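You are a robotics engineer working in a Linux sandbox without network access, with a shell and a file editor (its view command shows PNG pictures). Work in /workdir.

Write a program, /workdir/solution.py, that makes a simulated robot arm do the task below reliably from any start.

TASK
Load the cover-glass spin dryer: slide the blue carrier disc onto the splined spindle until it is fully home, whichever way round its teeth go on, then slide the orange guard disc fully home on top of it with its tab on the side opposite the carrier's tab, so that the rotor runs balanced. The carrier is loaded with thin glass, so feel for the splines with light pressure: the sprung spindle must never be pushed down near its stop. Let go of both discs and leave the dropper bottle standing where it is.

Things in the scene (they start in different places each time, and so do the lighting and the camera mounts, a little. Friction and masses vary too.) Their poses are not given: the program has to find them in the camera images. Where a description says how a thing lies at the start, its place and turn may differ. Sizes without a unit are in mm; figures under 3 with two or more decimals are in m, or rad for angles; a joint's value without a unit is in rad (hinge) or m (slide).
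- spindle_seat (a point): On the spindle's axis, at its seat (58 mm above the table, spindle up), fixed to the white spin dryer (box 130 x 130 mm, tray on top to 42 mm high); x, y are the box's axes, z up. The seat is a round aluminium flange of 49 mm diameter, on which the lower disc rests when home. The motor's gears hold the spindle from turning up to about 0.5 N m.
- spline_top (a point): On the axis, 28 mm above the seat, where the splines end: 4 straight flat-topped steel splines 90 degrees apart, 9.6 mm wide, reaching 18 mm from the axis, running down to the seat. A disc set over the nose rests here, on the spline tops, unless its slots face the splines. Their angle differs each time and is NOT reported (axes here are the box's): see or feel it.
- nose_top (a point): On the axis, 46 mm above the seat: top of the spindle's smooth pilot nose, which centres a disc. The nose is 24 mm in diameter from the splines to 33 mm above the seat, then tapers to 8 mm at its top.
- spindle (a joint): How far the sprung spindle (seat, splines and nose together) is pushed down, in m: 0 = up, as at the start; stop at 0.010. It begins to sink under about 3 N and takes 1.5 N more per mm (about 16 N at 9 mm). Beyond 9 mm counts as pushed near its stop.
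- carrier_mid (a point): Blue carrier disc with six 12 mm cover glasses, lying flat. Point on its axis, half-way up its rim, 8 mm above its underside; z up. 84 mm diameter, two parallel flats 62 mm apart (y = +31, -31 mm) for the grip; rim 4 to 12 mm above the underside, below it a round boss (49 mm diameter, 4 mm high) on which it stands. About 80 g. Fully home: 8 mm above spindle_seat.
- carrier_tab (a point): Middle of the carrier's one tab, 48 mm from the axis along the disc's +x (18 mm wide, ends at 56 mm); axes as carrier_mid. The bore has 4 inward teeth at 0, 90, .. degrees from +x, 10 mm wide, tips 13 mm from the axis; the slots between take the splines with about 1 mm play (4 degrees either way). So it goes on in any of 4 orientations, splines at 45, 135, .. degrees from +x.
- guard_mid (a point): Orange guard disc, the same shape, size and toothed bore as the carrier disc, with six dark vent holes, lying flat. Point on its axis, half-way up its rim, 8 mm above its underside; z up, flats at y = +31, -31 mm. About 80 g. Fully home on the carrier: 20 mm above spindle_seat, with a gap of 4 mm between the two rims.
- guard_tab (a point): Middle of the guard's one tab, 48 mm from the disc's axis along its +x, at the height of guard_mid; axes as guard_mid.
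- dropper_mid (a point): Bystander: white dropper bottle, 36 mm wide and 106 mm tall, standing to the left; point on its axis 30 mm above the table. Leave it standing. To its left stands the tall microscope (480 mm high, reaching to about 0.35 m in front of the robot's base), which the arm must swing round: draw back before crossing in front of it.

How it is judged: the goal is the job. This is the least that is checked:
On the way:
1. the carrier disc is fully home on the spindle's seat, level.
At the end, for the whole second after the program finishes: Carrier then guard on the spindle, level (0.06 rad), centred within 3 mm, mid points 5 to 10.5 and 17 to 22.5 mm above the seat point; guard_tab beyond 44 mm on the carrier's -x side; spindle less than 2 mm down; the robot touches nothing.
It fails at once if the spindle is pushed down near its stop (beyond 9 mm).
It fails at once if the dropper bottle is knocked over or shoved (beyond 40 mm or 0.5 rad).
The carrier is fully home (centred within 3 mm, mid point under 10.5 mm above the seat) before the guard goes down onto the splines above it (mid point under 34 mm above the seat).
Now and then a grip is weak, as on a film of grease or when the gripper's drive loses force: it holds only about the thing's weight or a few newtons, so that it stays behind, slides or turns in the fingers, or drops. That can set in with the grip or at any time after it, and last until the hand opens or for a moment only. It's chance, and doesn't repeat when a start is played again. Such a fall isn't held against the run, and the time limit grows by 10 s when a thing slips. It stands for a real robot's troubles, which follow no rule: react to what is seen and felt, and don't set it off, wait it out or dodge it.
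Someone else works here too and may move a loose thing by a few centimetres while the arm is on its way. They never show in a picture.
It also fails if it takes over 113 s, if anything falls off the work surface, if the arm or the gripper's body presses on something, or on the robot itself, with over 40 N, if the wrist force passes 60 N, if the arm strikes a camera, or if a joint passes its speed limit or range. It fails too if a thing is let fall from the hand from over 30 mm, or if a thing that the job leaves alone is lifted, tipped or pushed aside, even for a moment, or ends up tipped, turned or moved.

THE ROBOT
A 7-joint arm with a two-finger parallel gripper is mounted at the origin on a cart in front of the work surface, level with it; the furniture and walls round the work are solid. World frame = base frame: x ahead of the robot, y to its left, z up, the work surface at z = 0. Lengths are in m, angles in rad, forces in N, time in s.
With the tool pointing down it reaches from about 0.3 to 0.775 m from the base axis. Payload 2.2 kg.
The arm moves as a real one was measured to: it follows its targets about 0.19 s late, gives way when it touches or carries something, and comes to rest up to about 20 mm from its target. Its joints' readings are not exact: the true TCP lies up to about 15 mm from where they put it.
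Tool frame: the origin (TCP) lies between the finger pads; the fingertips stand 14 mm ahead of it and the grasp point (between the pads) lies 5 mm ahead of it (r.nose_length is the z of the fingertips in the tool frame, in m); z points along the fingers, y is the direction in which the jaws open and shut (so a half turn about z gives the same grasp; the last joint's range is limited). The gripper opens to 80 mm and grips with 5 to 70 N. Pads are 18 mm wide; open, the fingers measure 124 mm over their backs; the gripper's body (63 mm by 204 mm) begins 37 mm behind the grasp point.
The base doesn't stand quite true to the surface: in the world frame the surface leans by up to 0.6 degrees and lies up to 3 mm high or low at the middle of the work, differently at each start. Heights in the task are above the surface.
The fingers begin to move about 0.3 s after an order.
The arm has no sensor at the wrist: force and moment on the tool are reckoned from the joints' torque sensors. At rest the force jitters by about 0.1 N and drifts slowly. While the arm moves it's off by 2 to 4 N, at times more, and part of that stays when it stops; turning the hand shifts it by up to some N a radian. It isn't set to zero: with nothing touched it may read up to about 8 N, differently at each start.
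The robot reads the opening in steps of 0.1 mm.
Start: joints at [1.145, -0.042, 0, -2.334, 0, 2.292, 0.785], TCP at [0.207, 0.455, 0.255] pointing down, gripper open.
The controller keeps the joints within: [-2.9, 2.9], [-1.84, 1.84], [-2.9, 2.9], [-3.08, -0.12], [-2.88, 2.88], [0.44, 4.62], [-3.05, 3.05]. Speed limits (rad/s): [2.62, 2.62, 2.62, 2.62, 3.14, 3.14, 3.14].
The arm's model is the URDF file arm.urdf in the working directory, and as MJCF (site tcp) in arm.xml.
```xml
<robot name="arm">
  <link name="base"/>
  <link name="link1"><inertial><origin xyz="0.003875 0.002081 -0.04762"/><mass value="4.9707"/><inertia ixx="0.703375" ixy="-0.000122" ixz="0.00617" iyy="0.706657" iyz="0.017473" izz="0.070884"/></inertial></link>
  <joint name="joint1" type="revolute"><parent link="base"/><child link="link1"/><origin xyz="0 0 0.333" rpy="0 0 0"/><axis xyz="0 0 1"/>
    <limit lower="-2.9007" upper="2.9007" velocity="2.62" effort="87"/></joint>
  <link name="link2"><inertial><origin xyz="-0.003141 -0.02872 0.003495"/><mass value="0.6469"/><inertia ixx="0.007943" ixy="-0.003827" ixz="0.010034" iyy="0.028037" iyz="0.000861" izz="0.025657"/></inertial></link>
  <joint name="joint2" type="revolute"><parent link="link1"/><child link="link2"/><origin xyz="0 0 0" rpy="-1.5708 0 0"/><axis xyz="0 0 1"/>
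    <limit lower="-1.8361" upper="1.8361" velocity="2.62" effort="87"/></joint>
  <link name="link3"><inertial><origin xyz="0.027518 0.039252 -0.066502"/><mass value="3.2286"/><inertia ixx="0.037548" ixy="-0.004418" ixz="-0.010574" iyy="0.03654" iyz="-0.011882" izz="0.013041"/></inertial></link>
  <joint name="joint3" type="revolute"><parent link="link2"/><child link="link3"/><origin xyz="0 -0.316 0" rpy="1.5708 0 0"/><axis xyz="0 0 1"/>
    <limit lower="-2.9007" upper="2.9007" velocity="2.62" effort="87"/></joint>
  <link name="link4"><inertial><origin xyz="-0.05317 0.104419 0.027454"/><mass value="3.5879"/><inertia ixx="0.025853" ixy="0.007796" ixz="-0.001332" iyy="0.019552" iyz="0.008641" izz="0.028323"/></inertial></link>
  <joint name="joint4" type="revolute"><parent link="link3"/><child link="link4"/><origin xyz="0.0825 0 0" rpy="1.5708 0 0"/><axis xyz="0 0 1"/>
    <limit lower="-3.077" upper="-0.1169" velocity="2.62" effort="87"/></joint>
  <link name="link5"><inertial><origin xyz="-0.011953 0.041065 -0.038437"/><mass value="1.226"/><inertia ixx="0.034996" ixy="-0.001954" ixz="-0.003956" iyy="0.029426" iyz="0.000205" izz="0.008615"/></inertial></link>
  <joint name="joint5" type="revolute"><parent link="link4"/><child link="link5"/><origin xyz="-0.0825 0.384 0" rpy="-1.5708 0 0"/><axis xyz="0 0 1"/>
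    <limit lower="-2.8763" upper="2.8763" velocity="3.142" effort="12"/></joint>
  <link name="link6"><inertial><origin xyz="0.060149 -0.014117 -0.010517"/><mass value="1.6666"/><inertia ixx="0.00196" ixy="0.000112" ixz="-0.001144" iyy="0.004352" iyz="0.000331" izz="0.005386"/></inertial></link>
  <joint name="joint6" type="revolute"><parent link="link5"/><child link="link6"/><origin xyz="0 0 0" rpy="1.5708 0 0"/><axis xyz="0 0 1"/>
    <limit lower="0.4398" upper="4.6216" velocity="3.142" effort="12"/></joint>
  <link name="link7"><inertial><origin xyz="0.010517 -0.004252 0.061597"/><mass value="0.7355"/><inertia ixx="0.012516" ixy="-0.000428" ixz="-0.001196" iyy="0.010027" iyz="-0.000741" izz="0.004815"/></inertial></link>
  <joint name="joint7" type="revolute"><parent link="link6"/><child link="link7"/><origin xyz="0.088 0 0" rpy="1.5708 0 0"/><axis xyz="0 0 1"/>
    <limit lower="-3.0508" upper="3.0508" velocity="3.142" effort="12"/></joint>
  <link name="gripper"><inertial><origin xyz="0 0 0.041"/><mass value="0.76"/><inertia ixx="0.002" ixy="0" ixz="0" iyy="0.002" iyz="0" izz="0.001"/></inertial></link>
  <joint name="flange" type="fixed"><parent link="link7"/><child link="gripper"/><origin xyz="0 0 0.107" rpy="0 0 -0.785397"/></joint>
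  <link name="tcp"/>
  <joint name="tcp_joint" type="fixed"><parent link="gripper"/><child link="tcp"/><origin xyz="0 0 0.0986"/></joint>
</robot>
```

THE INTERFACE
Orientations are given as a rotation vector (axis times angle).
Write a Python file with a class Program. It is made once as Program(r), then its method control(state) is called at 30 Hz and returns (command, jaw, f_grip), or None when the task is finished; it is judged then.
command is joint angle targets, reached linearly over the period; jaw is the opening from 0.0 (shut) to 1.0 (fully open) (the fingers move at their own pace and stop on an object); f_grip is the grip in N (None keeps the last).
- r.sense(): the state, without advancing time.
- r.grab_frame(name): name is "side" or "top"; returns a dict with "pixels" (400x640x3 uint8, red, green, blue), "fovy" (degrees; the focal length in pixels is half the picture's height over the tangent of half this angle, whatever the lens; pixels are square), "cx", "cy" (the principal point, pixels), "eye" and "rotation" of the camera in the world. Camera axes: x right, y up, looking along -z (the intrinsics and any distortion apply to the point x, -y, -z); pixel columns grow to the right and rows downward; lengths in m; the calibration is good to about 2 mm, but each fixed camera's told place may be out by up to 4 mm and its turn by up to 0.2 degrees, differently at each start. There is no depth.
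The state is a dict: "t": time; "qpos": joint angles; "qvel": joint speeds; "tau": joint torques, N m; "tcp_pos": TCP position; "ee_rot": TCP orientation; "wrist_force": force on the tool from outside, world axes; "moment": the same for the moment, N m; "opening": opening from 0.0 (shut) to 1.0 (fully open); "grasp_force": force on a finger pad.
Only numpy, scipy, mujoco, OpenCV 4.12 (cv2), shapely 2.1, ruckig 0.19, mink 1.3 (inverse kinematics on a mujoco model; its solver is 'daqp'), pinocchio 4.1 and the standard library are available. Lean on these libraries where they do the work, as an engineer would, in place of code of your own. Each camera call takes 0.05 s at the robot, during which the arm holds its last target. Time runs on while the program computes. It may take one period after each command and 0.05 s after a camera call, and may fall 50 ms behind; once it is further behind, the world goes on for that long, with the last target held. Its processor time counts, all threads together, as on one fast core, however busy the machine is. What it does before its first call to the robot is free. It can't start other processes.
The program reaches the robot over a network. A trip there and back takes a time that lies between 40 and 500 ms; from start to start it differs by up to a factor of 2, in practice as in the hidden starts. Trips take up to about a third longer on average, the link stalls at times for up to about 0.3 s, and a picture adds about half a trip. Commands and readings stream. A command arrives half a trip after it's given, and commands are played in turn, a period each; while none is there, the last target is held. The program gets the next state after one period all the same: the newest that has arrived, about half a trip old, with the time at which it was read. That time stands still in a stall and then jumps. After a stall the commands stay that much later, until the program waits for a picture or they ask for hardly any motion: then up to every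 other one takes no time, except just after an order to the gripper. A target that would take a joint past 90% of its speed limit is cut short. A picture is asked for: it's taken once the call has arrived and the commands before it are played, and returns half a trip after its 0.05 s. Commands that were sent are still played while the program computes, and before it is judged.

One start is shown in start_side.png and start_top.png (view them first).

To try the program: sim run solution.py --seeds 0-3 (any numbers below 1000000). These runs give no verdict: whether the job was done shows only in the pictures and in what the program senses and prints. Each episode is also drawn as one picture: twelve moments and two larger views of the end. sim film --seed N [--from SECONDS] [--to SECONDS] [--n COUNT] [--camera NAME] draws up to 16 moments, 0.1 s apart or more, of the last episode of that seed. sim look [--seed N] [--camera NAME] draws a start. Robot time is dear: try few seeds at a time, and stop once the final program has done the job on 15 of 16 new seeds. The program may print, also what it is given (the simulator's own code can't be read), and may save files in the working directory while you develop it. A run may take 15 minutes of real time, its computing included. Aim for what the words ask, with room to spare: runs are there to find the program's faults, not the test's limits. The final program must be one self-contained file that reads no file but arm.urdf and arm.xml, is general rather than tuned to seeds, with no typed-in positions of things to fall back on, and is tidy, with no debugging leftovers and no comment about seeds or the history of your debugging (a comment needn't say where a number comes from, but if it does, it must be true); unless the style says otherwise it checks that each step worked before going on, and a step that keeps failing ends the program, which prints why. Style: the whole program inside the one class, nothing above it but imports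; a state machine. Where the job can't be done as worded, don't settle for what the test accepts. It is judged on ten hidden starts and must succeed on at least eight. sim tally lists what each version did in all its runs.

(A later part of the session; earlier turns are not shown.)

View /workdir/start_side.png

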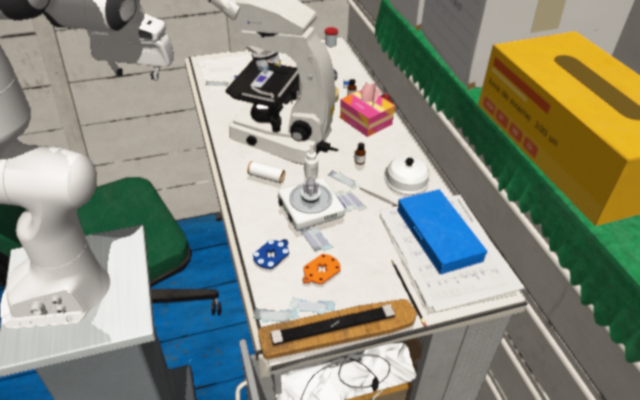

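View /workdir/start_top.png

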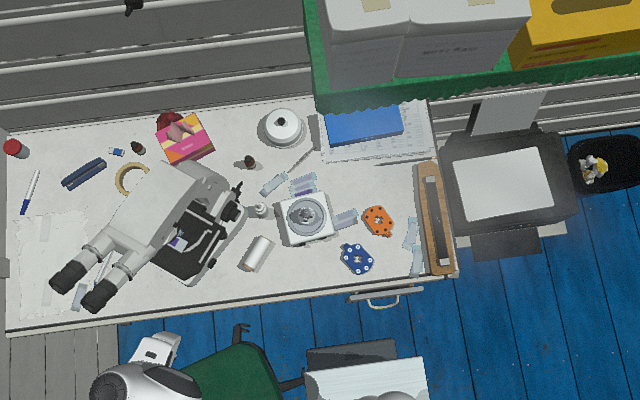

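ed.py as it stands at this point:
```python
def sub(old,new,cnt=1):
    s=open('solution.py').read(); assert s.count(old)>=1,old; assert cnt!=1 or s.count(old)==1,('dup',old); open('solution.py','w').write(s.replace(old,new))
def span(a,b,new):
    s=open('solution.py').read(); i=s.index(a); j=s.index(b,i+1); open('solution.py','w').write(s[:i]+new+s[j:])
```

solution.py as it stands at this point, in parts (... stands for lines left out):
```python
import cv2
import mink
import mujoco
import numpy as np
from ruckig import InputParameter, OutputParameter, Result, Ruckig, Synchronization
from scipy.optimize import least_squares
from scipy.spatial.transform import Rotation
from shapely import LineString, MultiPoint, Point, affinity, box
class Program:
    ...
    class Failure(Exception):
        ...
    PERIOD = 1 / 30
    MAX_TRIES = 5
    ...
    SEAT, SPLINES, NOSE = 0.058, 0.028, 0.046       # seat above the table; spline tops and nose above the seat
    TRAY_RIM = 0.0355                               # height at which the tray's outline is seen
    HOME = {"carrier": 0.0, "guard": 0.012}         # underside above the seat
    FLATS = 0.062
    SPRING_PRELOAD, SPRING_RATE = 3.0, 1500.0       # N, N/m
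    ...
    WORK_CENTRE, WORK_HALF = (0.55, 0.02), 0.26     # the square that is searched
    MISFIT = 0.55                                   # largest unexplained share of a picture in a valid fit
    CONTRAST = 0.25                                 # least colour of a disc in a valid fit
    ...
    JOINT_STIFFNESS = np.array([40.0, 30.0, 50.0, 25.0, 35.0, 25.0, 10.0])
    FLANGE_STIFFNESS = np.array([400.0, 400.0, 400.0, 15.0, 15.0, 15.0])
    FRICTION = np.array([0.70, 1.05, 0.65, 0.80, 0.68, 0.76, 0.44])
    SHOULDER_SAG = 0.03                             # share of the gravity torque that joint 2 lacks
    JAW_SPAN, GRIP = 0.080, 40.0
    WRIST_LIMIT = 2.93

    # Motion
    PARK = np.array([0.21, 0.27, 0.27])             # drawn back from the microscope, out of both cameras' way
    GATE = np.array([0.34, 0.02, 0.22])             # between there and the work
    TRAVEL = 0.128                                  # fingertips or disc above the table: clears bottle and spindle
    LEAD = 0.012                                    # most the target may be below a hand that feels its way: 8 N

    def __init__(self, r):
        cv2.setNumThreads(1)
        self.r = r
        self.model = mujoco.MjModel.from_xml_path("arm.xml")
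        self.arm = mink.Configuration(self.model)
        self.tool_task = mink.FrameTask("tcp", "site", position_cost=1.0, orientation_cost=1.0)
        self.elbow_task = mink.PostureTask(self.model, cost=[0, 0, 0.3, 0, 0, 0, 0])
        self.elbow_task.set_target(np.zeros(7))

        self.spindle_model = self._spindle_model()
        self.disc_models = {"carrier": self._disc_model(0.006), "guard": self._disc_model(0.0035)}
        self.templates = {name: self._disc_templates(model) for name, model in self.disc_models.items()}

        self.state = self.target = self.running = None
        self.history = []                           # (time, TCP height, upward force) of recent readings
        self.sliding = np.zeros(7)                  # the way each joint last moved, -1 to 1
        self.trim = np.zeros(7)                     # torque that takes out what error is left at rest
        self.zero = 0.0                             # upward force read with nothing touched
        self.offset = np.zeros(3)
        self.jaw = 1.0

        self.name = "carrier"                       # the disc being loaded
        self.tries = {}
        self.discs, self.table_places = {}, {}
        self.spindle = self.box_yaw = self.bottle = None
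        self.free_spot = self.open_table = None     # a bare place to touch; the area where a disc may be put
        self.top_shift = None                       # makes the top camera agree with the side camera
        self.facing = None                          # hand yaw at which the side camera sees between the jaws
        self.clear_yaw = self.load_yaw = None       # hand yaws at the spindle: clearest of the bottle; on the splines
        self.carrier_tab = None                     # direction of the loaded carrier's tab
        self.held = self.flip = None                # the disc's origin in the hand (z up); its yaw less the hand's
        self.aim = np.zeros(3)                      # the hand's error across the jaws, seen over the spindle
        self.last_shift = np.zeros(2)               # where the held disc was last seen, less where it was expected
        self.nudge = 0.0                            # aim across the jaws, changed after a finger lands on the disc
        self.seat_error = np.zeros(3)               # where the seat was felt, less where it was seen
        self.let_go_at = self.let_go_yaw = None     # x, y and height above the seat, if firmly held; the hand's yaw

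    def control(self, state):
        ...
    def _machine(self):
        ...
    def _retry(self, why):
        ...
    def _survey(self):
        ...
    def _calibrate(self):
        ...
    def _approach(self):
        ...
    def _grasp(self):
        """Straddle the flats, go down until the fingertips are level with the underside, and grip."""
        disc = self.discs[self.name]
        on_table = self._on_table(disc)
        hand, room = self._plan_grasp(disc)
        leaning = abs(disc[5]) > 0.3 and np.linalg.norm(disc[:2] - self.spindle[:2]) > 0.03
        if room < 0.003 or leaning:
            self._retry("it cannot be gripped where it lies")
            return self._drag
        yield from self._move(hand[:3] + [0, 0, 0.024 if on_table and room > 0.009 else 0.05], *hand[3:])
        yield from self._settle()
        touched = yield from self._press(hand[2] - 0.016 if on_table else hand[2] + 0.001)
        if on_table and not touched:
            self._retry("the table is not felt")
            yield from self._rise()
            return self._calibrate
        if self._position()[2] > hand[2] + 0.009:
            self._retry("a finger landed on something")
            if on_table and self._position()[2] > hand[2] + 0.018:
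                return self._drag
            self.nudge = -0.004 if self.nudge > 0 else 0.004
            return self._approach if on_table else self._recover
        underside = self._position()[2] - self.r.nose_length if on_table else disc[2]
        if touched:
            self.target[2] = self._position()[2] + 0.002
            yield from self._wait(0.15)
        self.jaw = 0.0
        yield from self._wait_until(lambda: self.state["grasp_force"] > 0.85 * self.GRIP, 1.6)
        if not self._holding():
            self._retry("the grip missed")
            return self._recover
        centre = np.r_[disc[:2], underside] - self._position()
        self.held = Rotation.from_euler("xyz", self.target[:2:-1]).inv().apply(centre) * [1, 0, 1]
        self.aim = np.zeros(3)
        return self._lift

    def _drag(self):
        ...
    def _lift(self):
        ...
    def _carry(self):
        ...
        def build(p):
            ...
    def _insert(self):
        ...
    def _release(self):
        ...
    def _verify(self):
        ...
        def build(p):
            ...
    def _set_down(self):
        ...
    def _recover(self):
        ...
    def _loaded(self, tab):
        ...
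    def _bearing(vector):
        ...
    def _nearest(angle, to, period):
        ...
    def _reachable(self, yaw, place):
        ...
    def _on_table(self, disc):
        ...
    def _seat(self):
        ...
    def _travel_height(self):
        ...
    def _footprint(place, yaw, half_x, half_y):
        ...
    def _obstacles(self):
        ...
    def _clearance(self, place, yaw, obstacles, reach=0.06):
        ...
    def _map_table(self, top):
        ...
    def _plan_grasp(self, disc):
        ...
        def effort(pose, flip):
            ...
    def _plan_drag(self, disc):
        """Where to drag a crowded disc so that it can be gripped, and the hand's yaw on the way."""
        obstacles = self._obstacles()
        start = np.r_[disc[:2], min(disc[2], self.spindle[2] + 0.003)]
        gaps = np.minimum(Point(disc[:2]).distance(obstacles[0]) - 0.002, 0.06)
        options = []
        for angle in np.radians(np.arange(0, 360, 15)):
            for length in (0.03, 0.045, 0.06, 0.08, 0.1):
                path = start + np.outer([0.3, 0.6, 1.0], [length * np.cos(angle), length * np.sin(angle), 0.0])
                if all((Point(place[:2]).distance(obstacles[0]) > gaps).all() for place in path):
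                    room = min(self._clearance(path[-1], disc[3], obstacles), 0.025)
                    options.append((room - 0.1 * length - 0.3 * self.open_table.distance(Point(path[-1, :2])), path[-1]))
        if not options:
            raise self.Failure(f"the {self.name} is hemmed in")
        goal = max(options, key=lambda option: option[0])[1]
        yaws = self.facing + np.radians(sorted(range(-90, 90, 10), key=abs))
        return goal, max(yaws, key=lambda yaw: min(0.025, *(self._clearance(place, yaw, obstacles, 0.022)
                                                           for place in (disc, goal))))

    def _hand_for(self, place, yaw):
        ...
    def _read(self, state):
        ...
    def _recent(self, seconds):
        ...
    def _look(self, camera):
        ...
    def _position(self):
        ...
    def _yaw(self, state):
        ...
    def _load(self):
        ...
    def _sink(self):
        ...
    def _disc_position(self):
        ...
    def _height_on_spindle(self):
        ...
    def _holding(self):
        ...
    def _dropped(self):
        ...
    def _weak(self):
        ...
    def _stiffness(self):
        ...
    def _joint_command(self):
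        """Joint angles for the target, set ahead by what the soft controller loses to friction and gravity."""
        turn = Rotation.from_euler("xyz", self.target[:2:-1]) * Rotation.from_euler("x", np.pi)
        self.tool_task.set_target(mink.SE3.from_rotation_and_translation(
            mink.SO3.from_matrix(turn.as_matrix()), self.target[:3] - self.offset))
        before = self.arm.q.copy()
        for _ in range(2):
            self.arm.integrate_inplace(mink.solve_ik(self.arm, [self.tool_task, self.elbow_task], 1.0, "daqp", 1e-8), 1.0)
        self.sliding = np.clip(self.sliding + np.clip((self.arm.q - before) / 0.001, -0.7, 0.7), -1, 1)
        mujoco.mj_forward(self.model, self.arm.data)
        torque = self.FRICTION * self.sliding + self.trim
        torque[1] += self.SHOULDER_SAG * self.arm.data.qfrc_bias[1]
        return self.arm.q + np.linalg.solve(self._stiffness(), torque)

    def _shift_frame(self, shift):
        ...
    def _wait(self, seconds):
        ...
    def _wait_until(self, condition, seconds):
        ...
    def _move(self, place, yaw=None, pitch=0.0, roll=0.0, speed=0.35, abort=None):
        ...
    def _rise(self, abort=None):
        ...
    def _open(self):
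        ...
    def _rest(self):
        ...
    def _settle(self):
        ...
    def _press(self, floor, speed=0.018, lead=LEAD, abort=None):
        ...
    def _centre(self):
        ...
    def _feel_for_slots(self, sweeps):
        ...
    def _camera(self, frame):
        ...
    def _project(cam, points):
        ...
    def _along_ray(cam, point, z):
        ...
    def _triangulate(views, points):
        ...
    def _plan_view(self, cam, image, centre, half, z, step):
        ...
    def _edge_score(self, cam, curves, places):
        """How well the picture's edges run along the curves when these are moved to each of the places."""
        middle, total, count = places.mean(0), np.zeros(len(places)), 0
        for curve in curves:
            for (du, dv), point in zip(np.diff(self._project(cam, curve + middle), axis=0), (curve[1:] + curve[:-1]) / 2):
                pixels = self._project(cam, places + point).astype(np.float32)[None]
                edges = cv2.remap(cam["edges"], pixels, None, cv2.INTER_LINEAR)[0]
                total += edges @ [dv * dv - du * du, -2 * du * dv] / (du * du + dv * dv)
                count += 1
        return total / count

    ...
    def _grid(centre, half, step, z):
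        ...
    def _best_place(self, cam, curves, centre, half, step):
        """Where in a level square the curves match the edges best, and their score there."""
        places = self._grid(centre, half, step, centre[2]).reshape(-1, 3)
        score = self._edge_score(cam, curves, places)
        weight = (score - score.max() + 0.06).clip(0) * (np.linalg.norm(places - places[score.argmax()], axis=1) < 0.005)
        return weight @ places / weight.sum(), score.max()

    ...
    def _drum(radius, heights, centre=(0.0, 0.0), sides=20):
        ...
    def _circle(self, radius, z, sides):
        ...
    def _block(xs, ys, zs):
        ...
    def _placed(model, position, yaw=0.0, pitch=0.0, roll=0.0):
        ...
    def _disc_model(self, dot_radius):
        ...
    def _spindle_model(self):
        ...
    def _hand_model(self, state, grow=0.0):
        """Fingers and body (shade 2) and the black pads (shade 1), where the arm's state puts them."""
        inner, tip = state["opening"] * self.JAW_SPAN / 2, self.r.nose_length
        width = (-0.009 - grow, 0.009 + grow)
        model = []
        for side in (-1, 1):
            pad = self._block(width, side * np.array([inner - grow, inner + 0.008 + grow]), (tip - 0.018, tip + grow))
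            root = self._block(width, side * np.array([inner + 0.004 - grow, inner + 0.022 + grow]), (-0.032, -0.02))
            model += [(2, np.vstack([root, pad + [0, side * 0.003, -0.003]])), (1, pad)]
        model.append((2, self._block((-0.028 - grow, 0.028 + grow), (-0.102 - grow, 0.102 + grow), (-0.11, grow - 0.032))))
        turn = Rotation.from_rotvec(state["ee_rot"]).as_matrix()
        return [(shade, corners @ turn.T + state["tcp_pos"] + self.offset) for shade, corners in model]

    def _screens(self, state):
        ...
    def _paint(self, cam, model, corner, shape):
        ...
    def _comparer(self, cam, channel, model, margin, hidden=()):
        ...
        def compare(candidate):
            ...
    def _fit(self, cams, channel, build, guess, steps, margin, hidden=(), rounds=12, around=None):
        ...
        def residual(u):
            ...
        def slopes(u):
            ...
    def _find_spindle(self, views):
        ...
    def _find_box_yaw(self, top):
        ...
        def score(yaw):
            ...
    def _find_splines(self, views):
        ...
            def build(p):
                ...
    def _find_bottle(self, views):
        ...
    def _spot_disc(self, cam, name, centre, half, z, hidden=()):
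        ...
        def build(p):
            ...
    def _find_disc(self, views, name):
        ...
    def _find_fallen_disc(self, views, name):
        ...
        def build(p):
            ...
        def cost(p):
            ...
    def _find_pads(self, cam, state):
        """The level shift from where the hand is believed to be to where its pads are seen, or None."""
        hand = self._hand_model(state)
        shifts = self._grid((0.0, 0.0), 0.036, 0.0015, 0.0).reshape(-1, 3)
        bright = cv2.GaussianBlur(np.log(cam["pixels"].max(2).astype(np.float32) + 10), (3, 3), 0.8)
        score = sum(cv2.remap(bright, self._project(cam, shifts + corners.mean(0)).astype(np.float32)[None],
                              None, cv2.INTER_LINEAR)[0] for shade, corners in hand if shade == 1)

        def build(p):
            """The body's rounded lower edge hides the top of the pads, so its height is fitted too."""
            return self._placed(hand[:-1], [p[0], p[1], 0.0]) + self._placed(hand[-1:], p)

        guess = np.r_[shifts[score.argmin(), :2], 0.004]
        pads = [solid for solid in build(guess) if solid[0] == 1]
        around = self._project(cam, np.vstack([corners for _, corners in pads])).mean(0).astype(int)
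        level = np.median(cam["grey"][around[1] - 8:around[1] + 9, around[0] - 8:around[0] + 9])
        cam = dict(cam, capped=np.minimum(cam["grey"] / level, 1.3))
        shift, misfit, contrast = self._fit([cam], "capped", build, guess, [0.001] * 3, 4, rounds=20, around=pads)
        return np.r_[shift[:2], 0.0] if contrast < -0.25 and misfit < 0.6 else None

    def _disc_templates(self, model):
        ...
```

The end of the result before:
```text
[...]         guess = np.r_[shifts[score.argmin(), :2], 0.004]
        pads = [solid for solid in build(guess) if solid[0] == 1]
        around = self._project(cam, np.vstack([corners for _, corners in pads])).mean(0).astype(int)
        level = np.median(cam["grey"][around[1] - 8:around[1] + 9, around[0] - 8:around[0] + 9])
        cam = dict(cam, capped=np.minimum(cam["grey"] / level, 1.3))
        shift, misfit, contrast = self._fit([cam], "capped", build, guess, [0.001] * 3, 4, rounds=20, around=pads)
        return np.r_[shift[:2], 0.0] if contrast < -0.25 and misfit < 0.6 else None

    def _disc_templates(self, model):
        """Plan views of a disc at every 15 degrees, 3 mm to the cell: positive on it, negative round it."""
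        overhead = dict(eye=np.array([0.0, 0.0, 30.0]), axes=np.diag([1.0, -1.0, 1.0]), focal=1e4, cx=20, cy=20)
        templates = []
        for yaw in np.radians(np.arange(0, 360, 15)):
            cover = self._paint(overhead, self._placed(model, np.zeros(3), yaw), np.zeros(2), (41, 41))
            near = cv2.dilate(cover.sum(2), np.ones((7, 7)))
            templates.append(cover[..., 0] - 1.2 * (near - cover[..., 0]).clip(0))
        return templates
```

```bash
cd /workdir; python - <<'E'
from ed import *
sub('''        leaning = abs(disc[5]) > 0.3 and np.linalg.norm(disc[:2] - self.spindle[:2]) > 0.03
        if room < 0.003 or leaning:
''','''        off_spindle = np.linalg.norm(disc[:2] - self.spindle[:2]) > 0.03
        if room < 0.003 or off_spindle and abs(disc[5]) > 0.3:
''')
sub("if on_table and self._position()[2] > hand[2] + 0.018:","if off_spindle and (not on_table or self._position()[2] > hand[2] + 0.018):")
sub('''                    options.append((room - 0.1 * length - 0.3 * self.open_table.distance(Point(path[-1, :2])), path[-1]))''','''                    stray = self.open_table.distance(Point(path[-1, :2]))
                    options.append((room - 0.1 * length - 0.3 * stray, path[-1]))''')
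sub('''            self.arm.integrate_inplace(mink.solve_ik(self.arm, [self.tool_task, self.elbow_task], 1.0, "daqp", 1e-8), 1.0)''','''            change = mink.solve_ik(self.arm, [self.tool_task, self.elbow_task], 1.0, "daqp", 1e-8)
            self.arm.integrate_inplace(change, 1.0)''')
sub('''            for (du, dv), point in zip(np.diff(self._project(cam, curve + middle), axis=0), (curve[1:] + curve[:-1]) / 2):''','''            tangents = np.diff(self._project(cam, curve + middle), axis=0)
            for (du, dv), point in zip(tangents, (curve[1:] + curve[:-1]) / 2):''')
sub('''        weight = (score - score.max() + 0.06).clip(0) * (np.linalg.norm(places - places[score.argmax()], axis=1) < 0.005)''','''        near_peak = np.linalg.norm(places - places[score.argmax()], axis=1) < 0.005
        weight = (score - score.max() + 0.06).clip(0) * near_peak''')
sub('''        model.append((2, self._block((-0.028 - grow, 0.028 + grow), (-0.102 - grow, 0.102 + grow), (-0.11, grow - 0.032))))''','''        depth, length = 0.028 + grow, 0.102 + grow
        model.append((2, self._block((-depth, depth), (-length, length), (-0.11, grow - 0.032))))''')
sub("        around = self._project(cam, np.vstack([corners for _, corners in pads])).mean(0).astype(int)\n        level = np.median(cam[\"grey\"][around[1] - 8:around[1] + 9, around[0] - 8:around[0] + 9])","        u, v = self._project(cam, np.vstack([corners for _, corners in pads])).mean(0).astype(int)\n        level = np.median(cam[\"grey\"][v - 8:v + 9, u - 8:u + 9])")
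sub("self.offset = np.zeros(3)\n","self.offset = np.zeros(3)                   # the TCP's true place, less its reading\n")
sub("a hand that feels its way: 8 N","a feeling hand: about 8 N")
E
awk 'length>120' solution.py; sim run solution.py --seeds 100-115 | tee final.log | grep -v -e printed: -e drawn
cat > ends.py <<'E'
import re,cv2,numpy as np,sys
I=[]
for s,f in re.findall(r'seed (\d+) drawn, picture: (\S+)',open('final.log').read()):
    im=cv2.imread(f)[675:];a=cv2.resize(im[180:280,870:1000],None,fx=3.5,fy=3.5,interpolation=2);cv2.putText(a,s,(5,25),0,.8,(0,0,255),2);I.append(a)
cv2.imwrite('z.png',np.vstack([np.hstack(I[i:i+4]) for i in range(0,len(I),4)]))
E
python ends.py
```

View /workdir/z.png

```text
seed 100: ran (52.31 s, 0.69 s of it while the program computed)
  peaks (forces smoothed over 0.04 s; joint_speed as a share of its limit): {'wrist_N': 13.01, 'joint_speed': 0.63}
    Both discs are home, with their tabs opposite.
seed 101: ran (57.79 s, 0.72 s of it while the program computed)
  peaks (forces smoothed over 0.04 s; joint_speed as a share of its limit): {'wrist_N': 10.84, 'joint_speed': 0.58}
    16.7 s, carrier: the grip is weak
    Both discs are home, with their tabs opposite.
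seed 102: ran (61.91 s, 0.76 s of it while the program computed)
  peaks (forces smoothed over 0.04 s; joint_speed as a share of its limit): {'wrist_N': 11.12, 'joint_speed': 0.52}; upsets: ['carrier was moved 26 mm at 4.5 s']
    11.7 s, carrier: it has been moved
    Both discs are home, with their tabs opposite.
seed 103: ran (51.65 s, 0.67 s of it while the program computed)
  peaks (forces smoothed over 0.04 s; joint_speed as a share of its limit): {'wrist_N': 13.76, 'joint_speed': 0.69}; upsets: ['carrier was moved 18 mm at 4.4 s']
    12.3 s, carrier: it has been moved
    Both discs are home, with their tabs opposite.
seed 104: ran (51.1 s, 0.63 s of it while the program computed)
  peaks (forces smoothed over 0.04 s; joint_speed as a share of its limit): {'wrist_N': 10.68, 'joint_speed': 0.65}
    Both discs are home, with their tabs opposite.
seed 105: ran (57.84 s, 0.75 s of it while the program computed)
  peaks (forces smoothed over 0.04 s; joint_speed as a share of its limit): {'wrist_N': 16.69, 'joint_speed': 0.51}; upsets: ['carrier was moved 29 mm at 4.9 s']
    12.2 s, carrier: it has been moved
    17.4 s, carrier: a finger landed on something
    Both discs are home, with their tabs opposite.
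seed 106: ran (53.67 s, 0.65 s of it while the program computed)
  peaks (forces smoothed over 0.04 s; joint_speed as a share of its limit): {'wrist_N': 16.84, 'joint_speed': 0.54}
    Both discs are home, with their tabs opposite.
seed 107: ran (50.43 s, 0.72 s of it while the program computed)
  peaks (forces smoothed over 0.04 s; joint_speed as a share of its limit): {'wrist_N': 12.83, 'joint_speed': 0.72}
    Both discs are home, with their tabs opposite.
seed 108: ran (54.29 s, 0.78 s of it while the program computed)
  peaks (forces smoothed over 0.04 s; joint_speed as a share of its limit): {'wrist_N': 10.45, 'joint_speed': 0.69}; upsets: ['carrier was moved 27 mm at 3.6 s']
    12.4 s, carrier: it has been moved
    Both discs are home, with their tabs opposite.
seed 109: ran (48.91 s, 0.65 s of it while the program computed)
  peaks (forces smoothed over 0.04 s; joint_speed as a share of its limit): {'wrist_N': 13.39, 'joint_speed': 0.51}
    Both discs are home, with their tabs opposite.
seed 110: ran (70.24 s, 0.81 s of it while the program computed)
  peaks (forces smoothed over 0.04 s; joint_speed as a share of its limit): {'wrist_N': 12.88, 'joint_speed': 0.65}
    38.7 s, guard: the grip is weak
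    48.2 s, guard: the grip is weak
    Both discs are home, with their tabs opposite.
seed 111: ran (70.33 s, 0.7 s of it while the program computed)
  peaks (forces smoothed over 0.04 s; joint_speed as a share of its limit): {'wrist_N': 13.42, 'joint_speed': 0.53}
    44.2 s, guard: it has shifted in the fingers
    Both discs are home, with their tabs opposite.
seed 112: ran (50.78 s, 0.69 s of it while the program computed)
  peaks (forces smoothed over 0.04 s; joint_speed as a share of its limit): {'wrist_N': 12.36, 'joint_speed': 0.49}
    Both discs are home, with their tabs opposite.
seed 113: ran (61.57 s, 0.76 s of it while the program computed)
  peaks (forces smoothed over 0.04 s; joint_speed as a share of its limit): {'wrist_N': 16.54, 'joint_speed': 0.5}
    18.6 s, carrier: the grip is weak
    Both discs are home, with their tabs opposite.
seed 114: ran (50.74 s, 0.64 s of it while the program computed)
  peaks (forces smoothed over 0.04 s; joint_speed as a share of its limit): {'wrist_N': 15.38, 'joint_speed': 0.6}
    Both discs are home, with their tabs opposite.
seed 115: ran (50.45 s, 0.62 s of it while the program computed)
  peaks (forces smoothed over 0.04 s; joint_speed as a share of its limit): {'wrist_N': 11.9, 'joint_speed': 0.51}
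    Both discs are home, with their tabs opposite.
16 run
```

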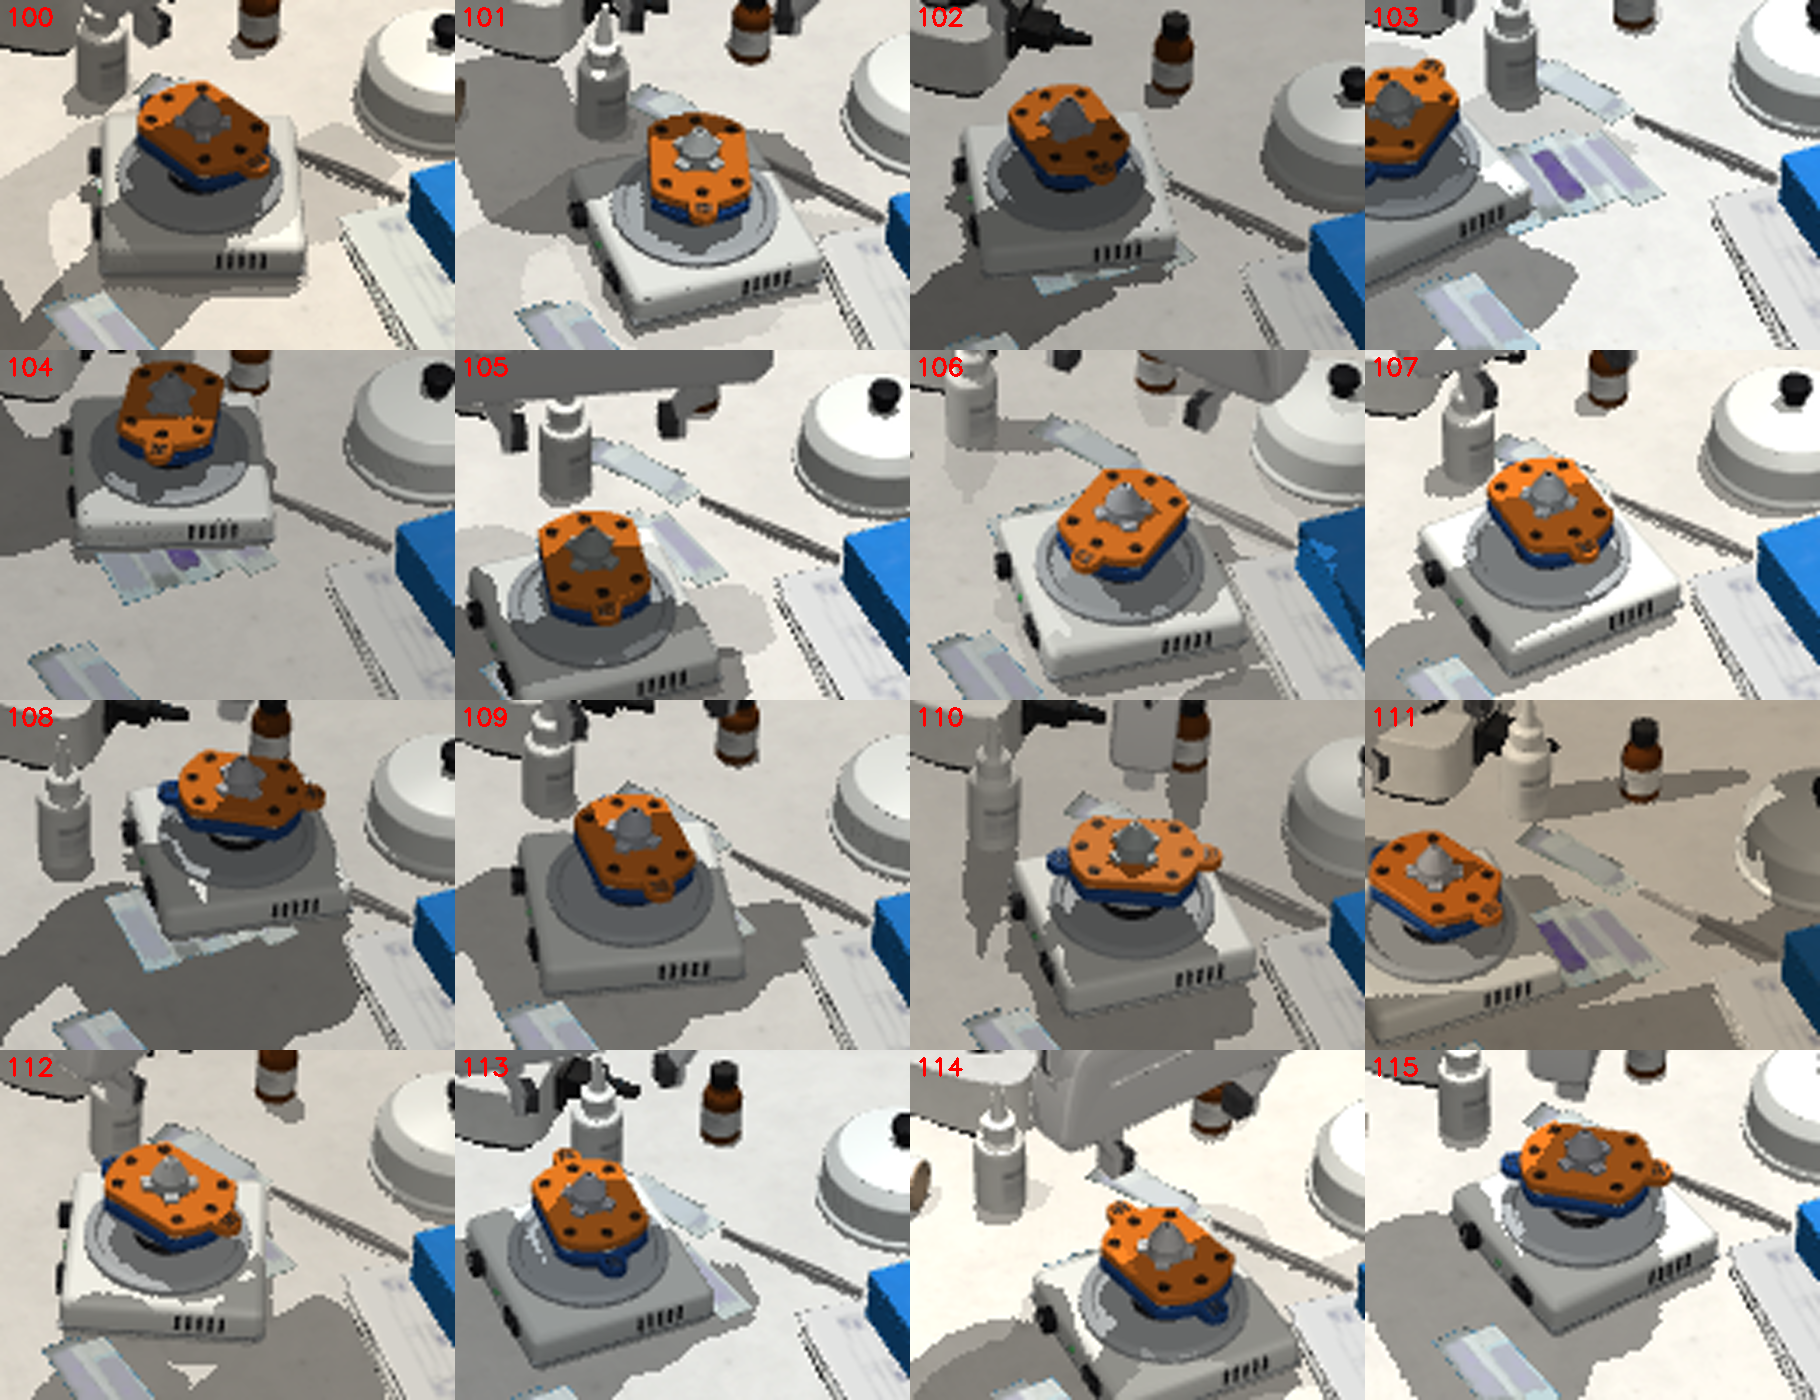

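```bash
cd /workdir; python - <<'E'
import pickle,glob,numpy as np,re,cv2
r=[]
for f in glob.glob('data/run*.pkl'):
    L=pickle.load(open(f,'rb'))[0];F=[l['wrist_force'][2]-l['zero'][2] for l in L if l['cur'] in('_insert','_release')]
    if F: r.append((round(np.convolve(F,np.ones(3)/3,'valid').max(),1),f[8:-4]))
print(len(r),sorted(r)[::-1])
I=[]
for s,f in re.findall(r'seed (\d+) drawn, picture: (\S+)',open('final.log').read()):
    im=cv2.imread(f);a=cv2.resize(im[70:145,110:200],None,fx=2.5,fy=2.5,interpolation=2);b=cv2.resize(im[450+70:450+145,900+110:900+200],None,fx=2.5,fy=2.5,interpolation=2)
    cv2.putText(a,s,(5,20),0,.6,(0,0,255),2);I.append(np.hstack([a,b]))
cv2.imwrite('z.png',np.vstack([np.hstack(I[i:i+4]) for i in range(0,16,4)]))
E
sim tally | tail -8; grep -n -i -e dbg -e seed -e pickle -e "open(" solution.py
```

View /workdir/z.png

```text
26 [(np.float64(11.0), '20'), (np.float64(9.8), '11'), (np.float64(9.5), '4'), (np.float64(9.5), '2'), (np.float64(8.6), '26'), (np.float64(8.4), '19'), (np.float64(8.3), '6'), (np.float64(8.3), '0'), (np.float64(8.2), '9'), (np.float64(8.1), '16'), (np.float64(8.1), '1'), (np.float64(8.0), '50'), (np.float64(8.0), '5'), (np.float64(8.0), '21'), (np.float64(7.9), '17'), (np.float64(7.9), '12'), (np.float64(7.9), '10'), (np.float64(7.5), '7'), (np.float64(7.5), '15'), (np.float64(7.4), '3'), (np.float64(7.4), '23'), (np.float64(7.2), '22'), (np.float64(7.1), '14'), (np.float64(6.8), '13'), (np.float64(6.6), '8'), (np.float64(5.5), '24')]
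version 6, dev.py: 6 runs, on seeds 1-3,11,20,50; peak wrist force 18 N, highest fall 0 mm, largest shift of a thing to be left alone 0 mm
version 7, dev.py: 6 runs, on seeds 4-7,11,50; peak wrist force 17 N, highest fall 5 mm, largest shift of a thing to be left alone 0 mm
version 8, dev.py: 8 runs, on seeds 4,7-10,12-14; peak wrist force 17 N, highest fall 0 mm, largest shift of a thing to be left alone 0 mm
version 9, dev.py: 6 runs, on seeds 15-17,19,21-22; peak wrist force 42 N, highest fall 108 mm, largest shift of a thing to be left alone 0 mm
version 10, dev.py: 7 runs, on seeds 6,16,19,21,23-24,26; peak wrist force 17 N, highest fall 50 mm, largest shift of a thing to be left alone 0 mm
version 11, dev.py: 2 runs, on seeds 24,26; peak wrist force 30 N, highest fall 24 mm, largest shift of a thing to be left alone 0 mm
version 12, dev.py: 1 runs, on seeds 24; peak wrist force 14 N, highest fall 10 mm, largest shift of a thing to be left alone 159 mm
version 13, solution.py as it stands: 16 runs, on seeds 100-115; peak wrist force 17 N, highest fall 0 mm, largest shift of a thing to be left alone 0 mm
333:        yield from self._open()
382:        yield from self._open()
388:        yield from self._open()
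656:    def _open(self):
```

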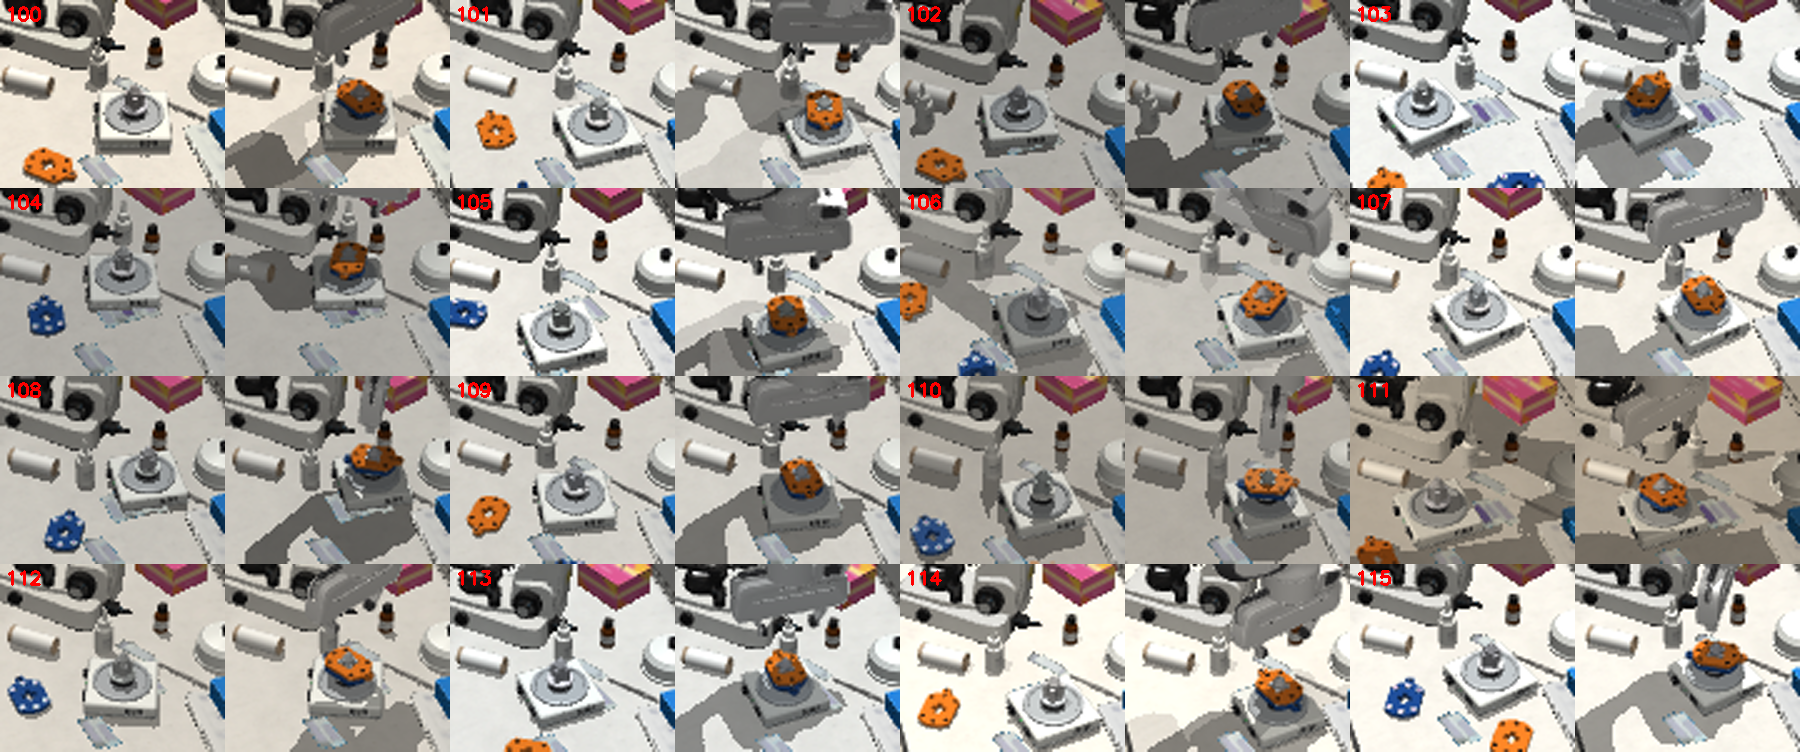

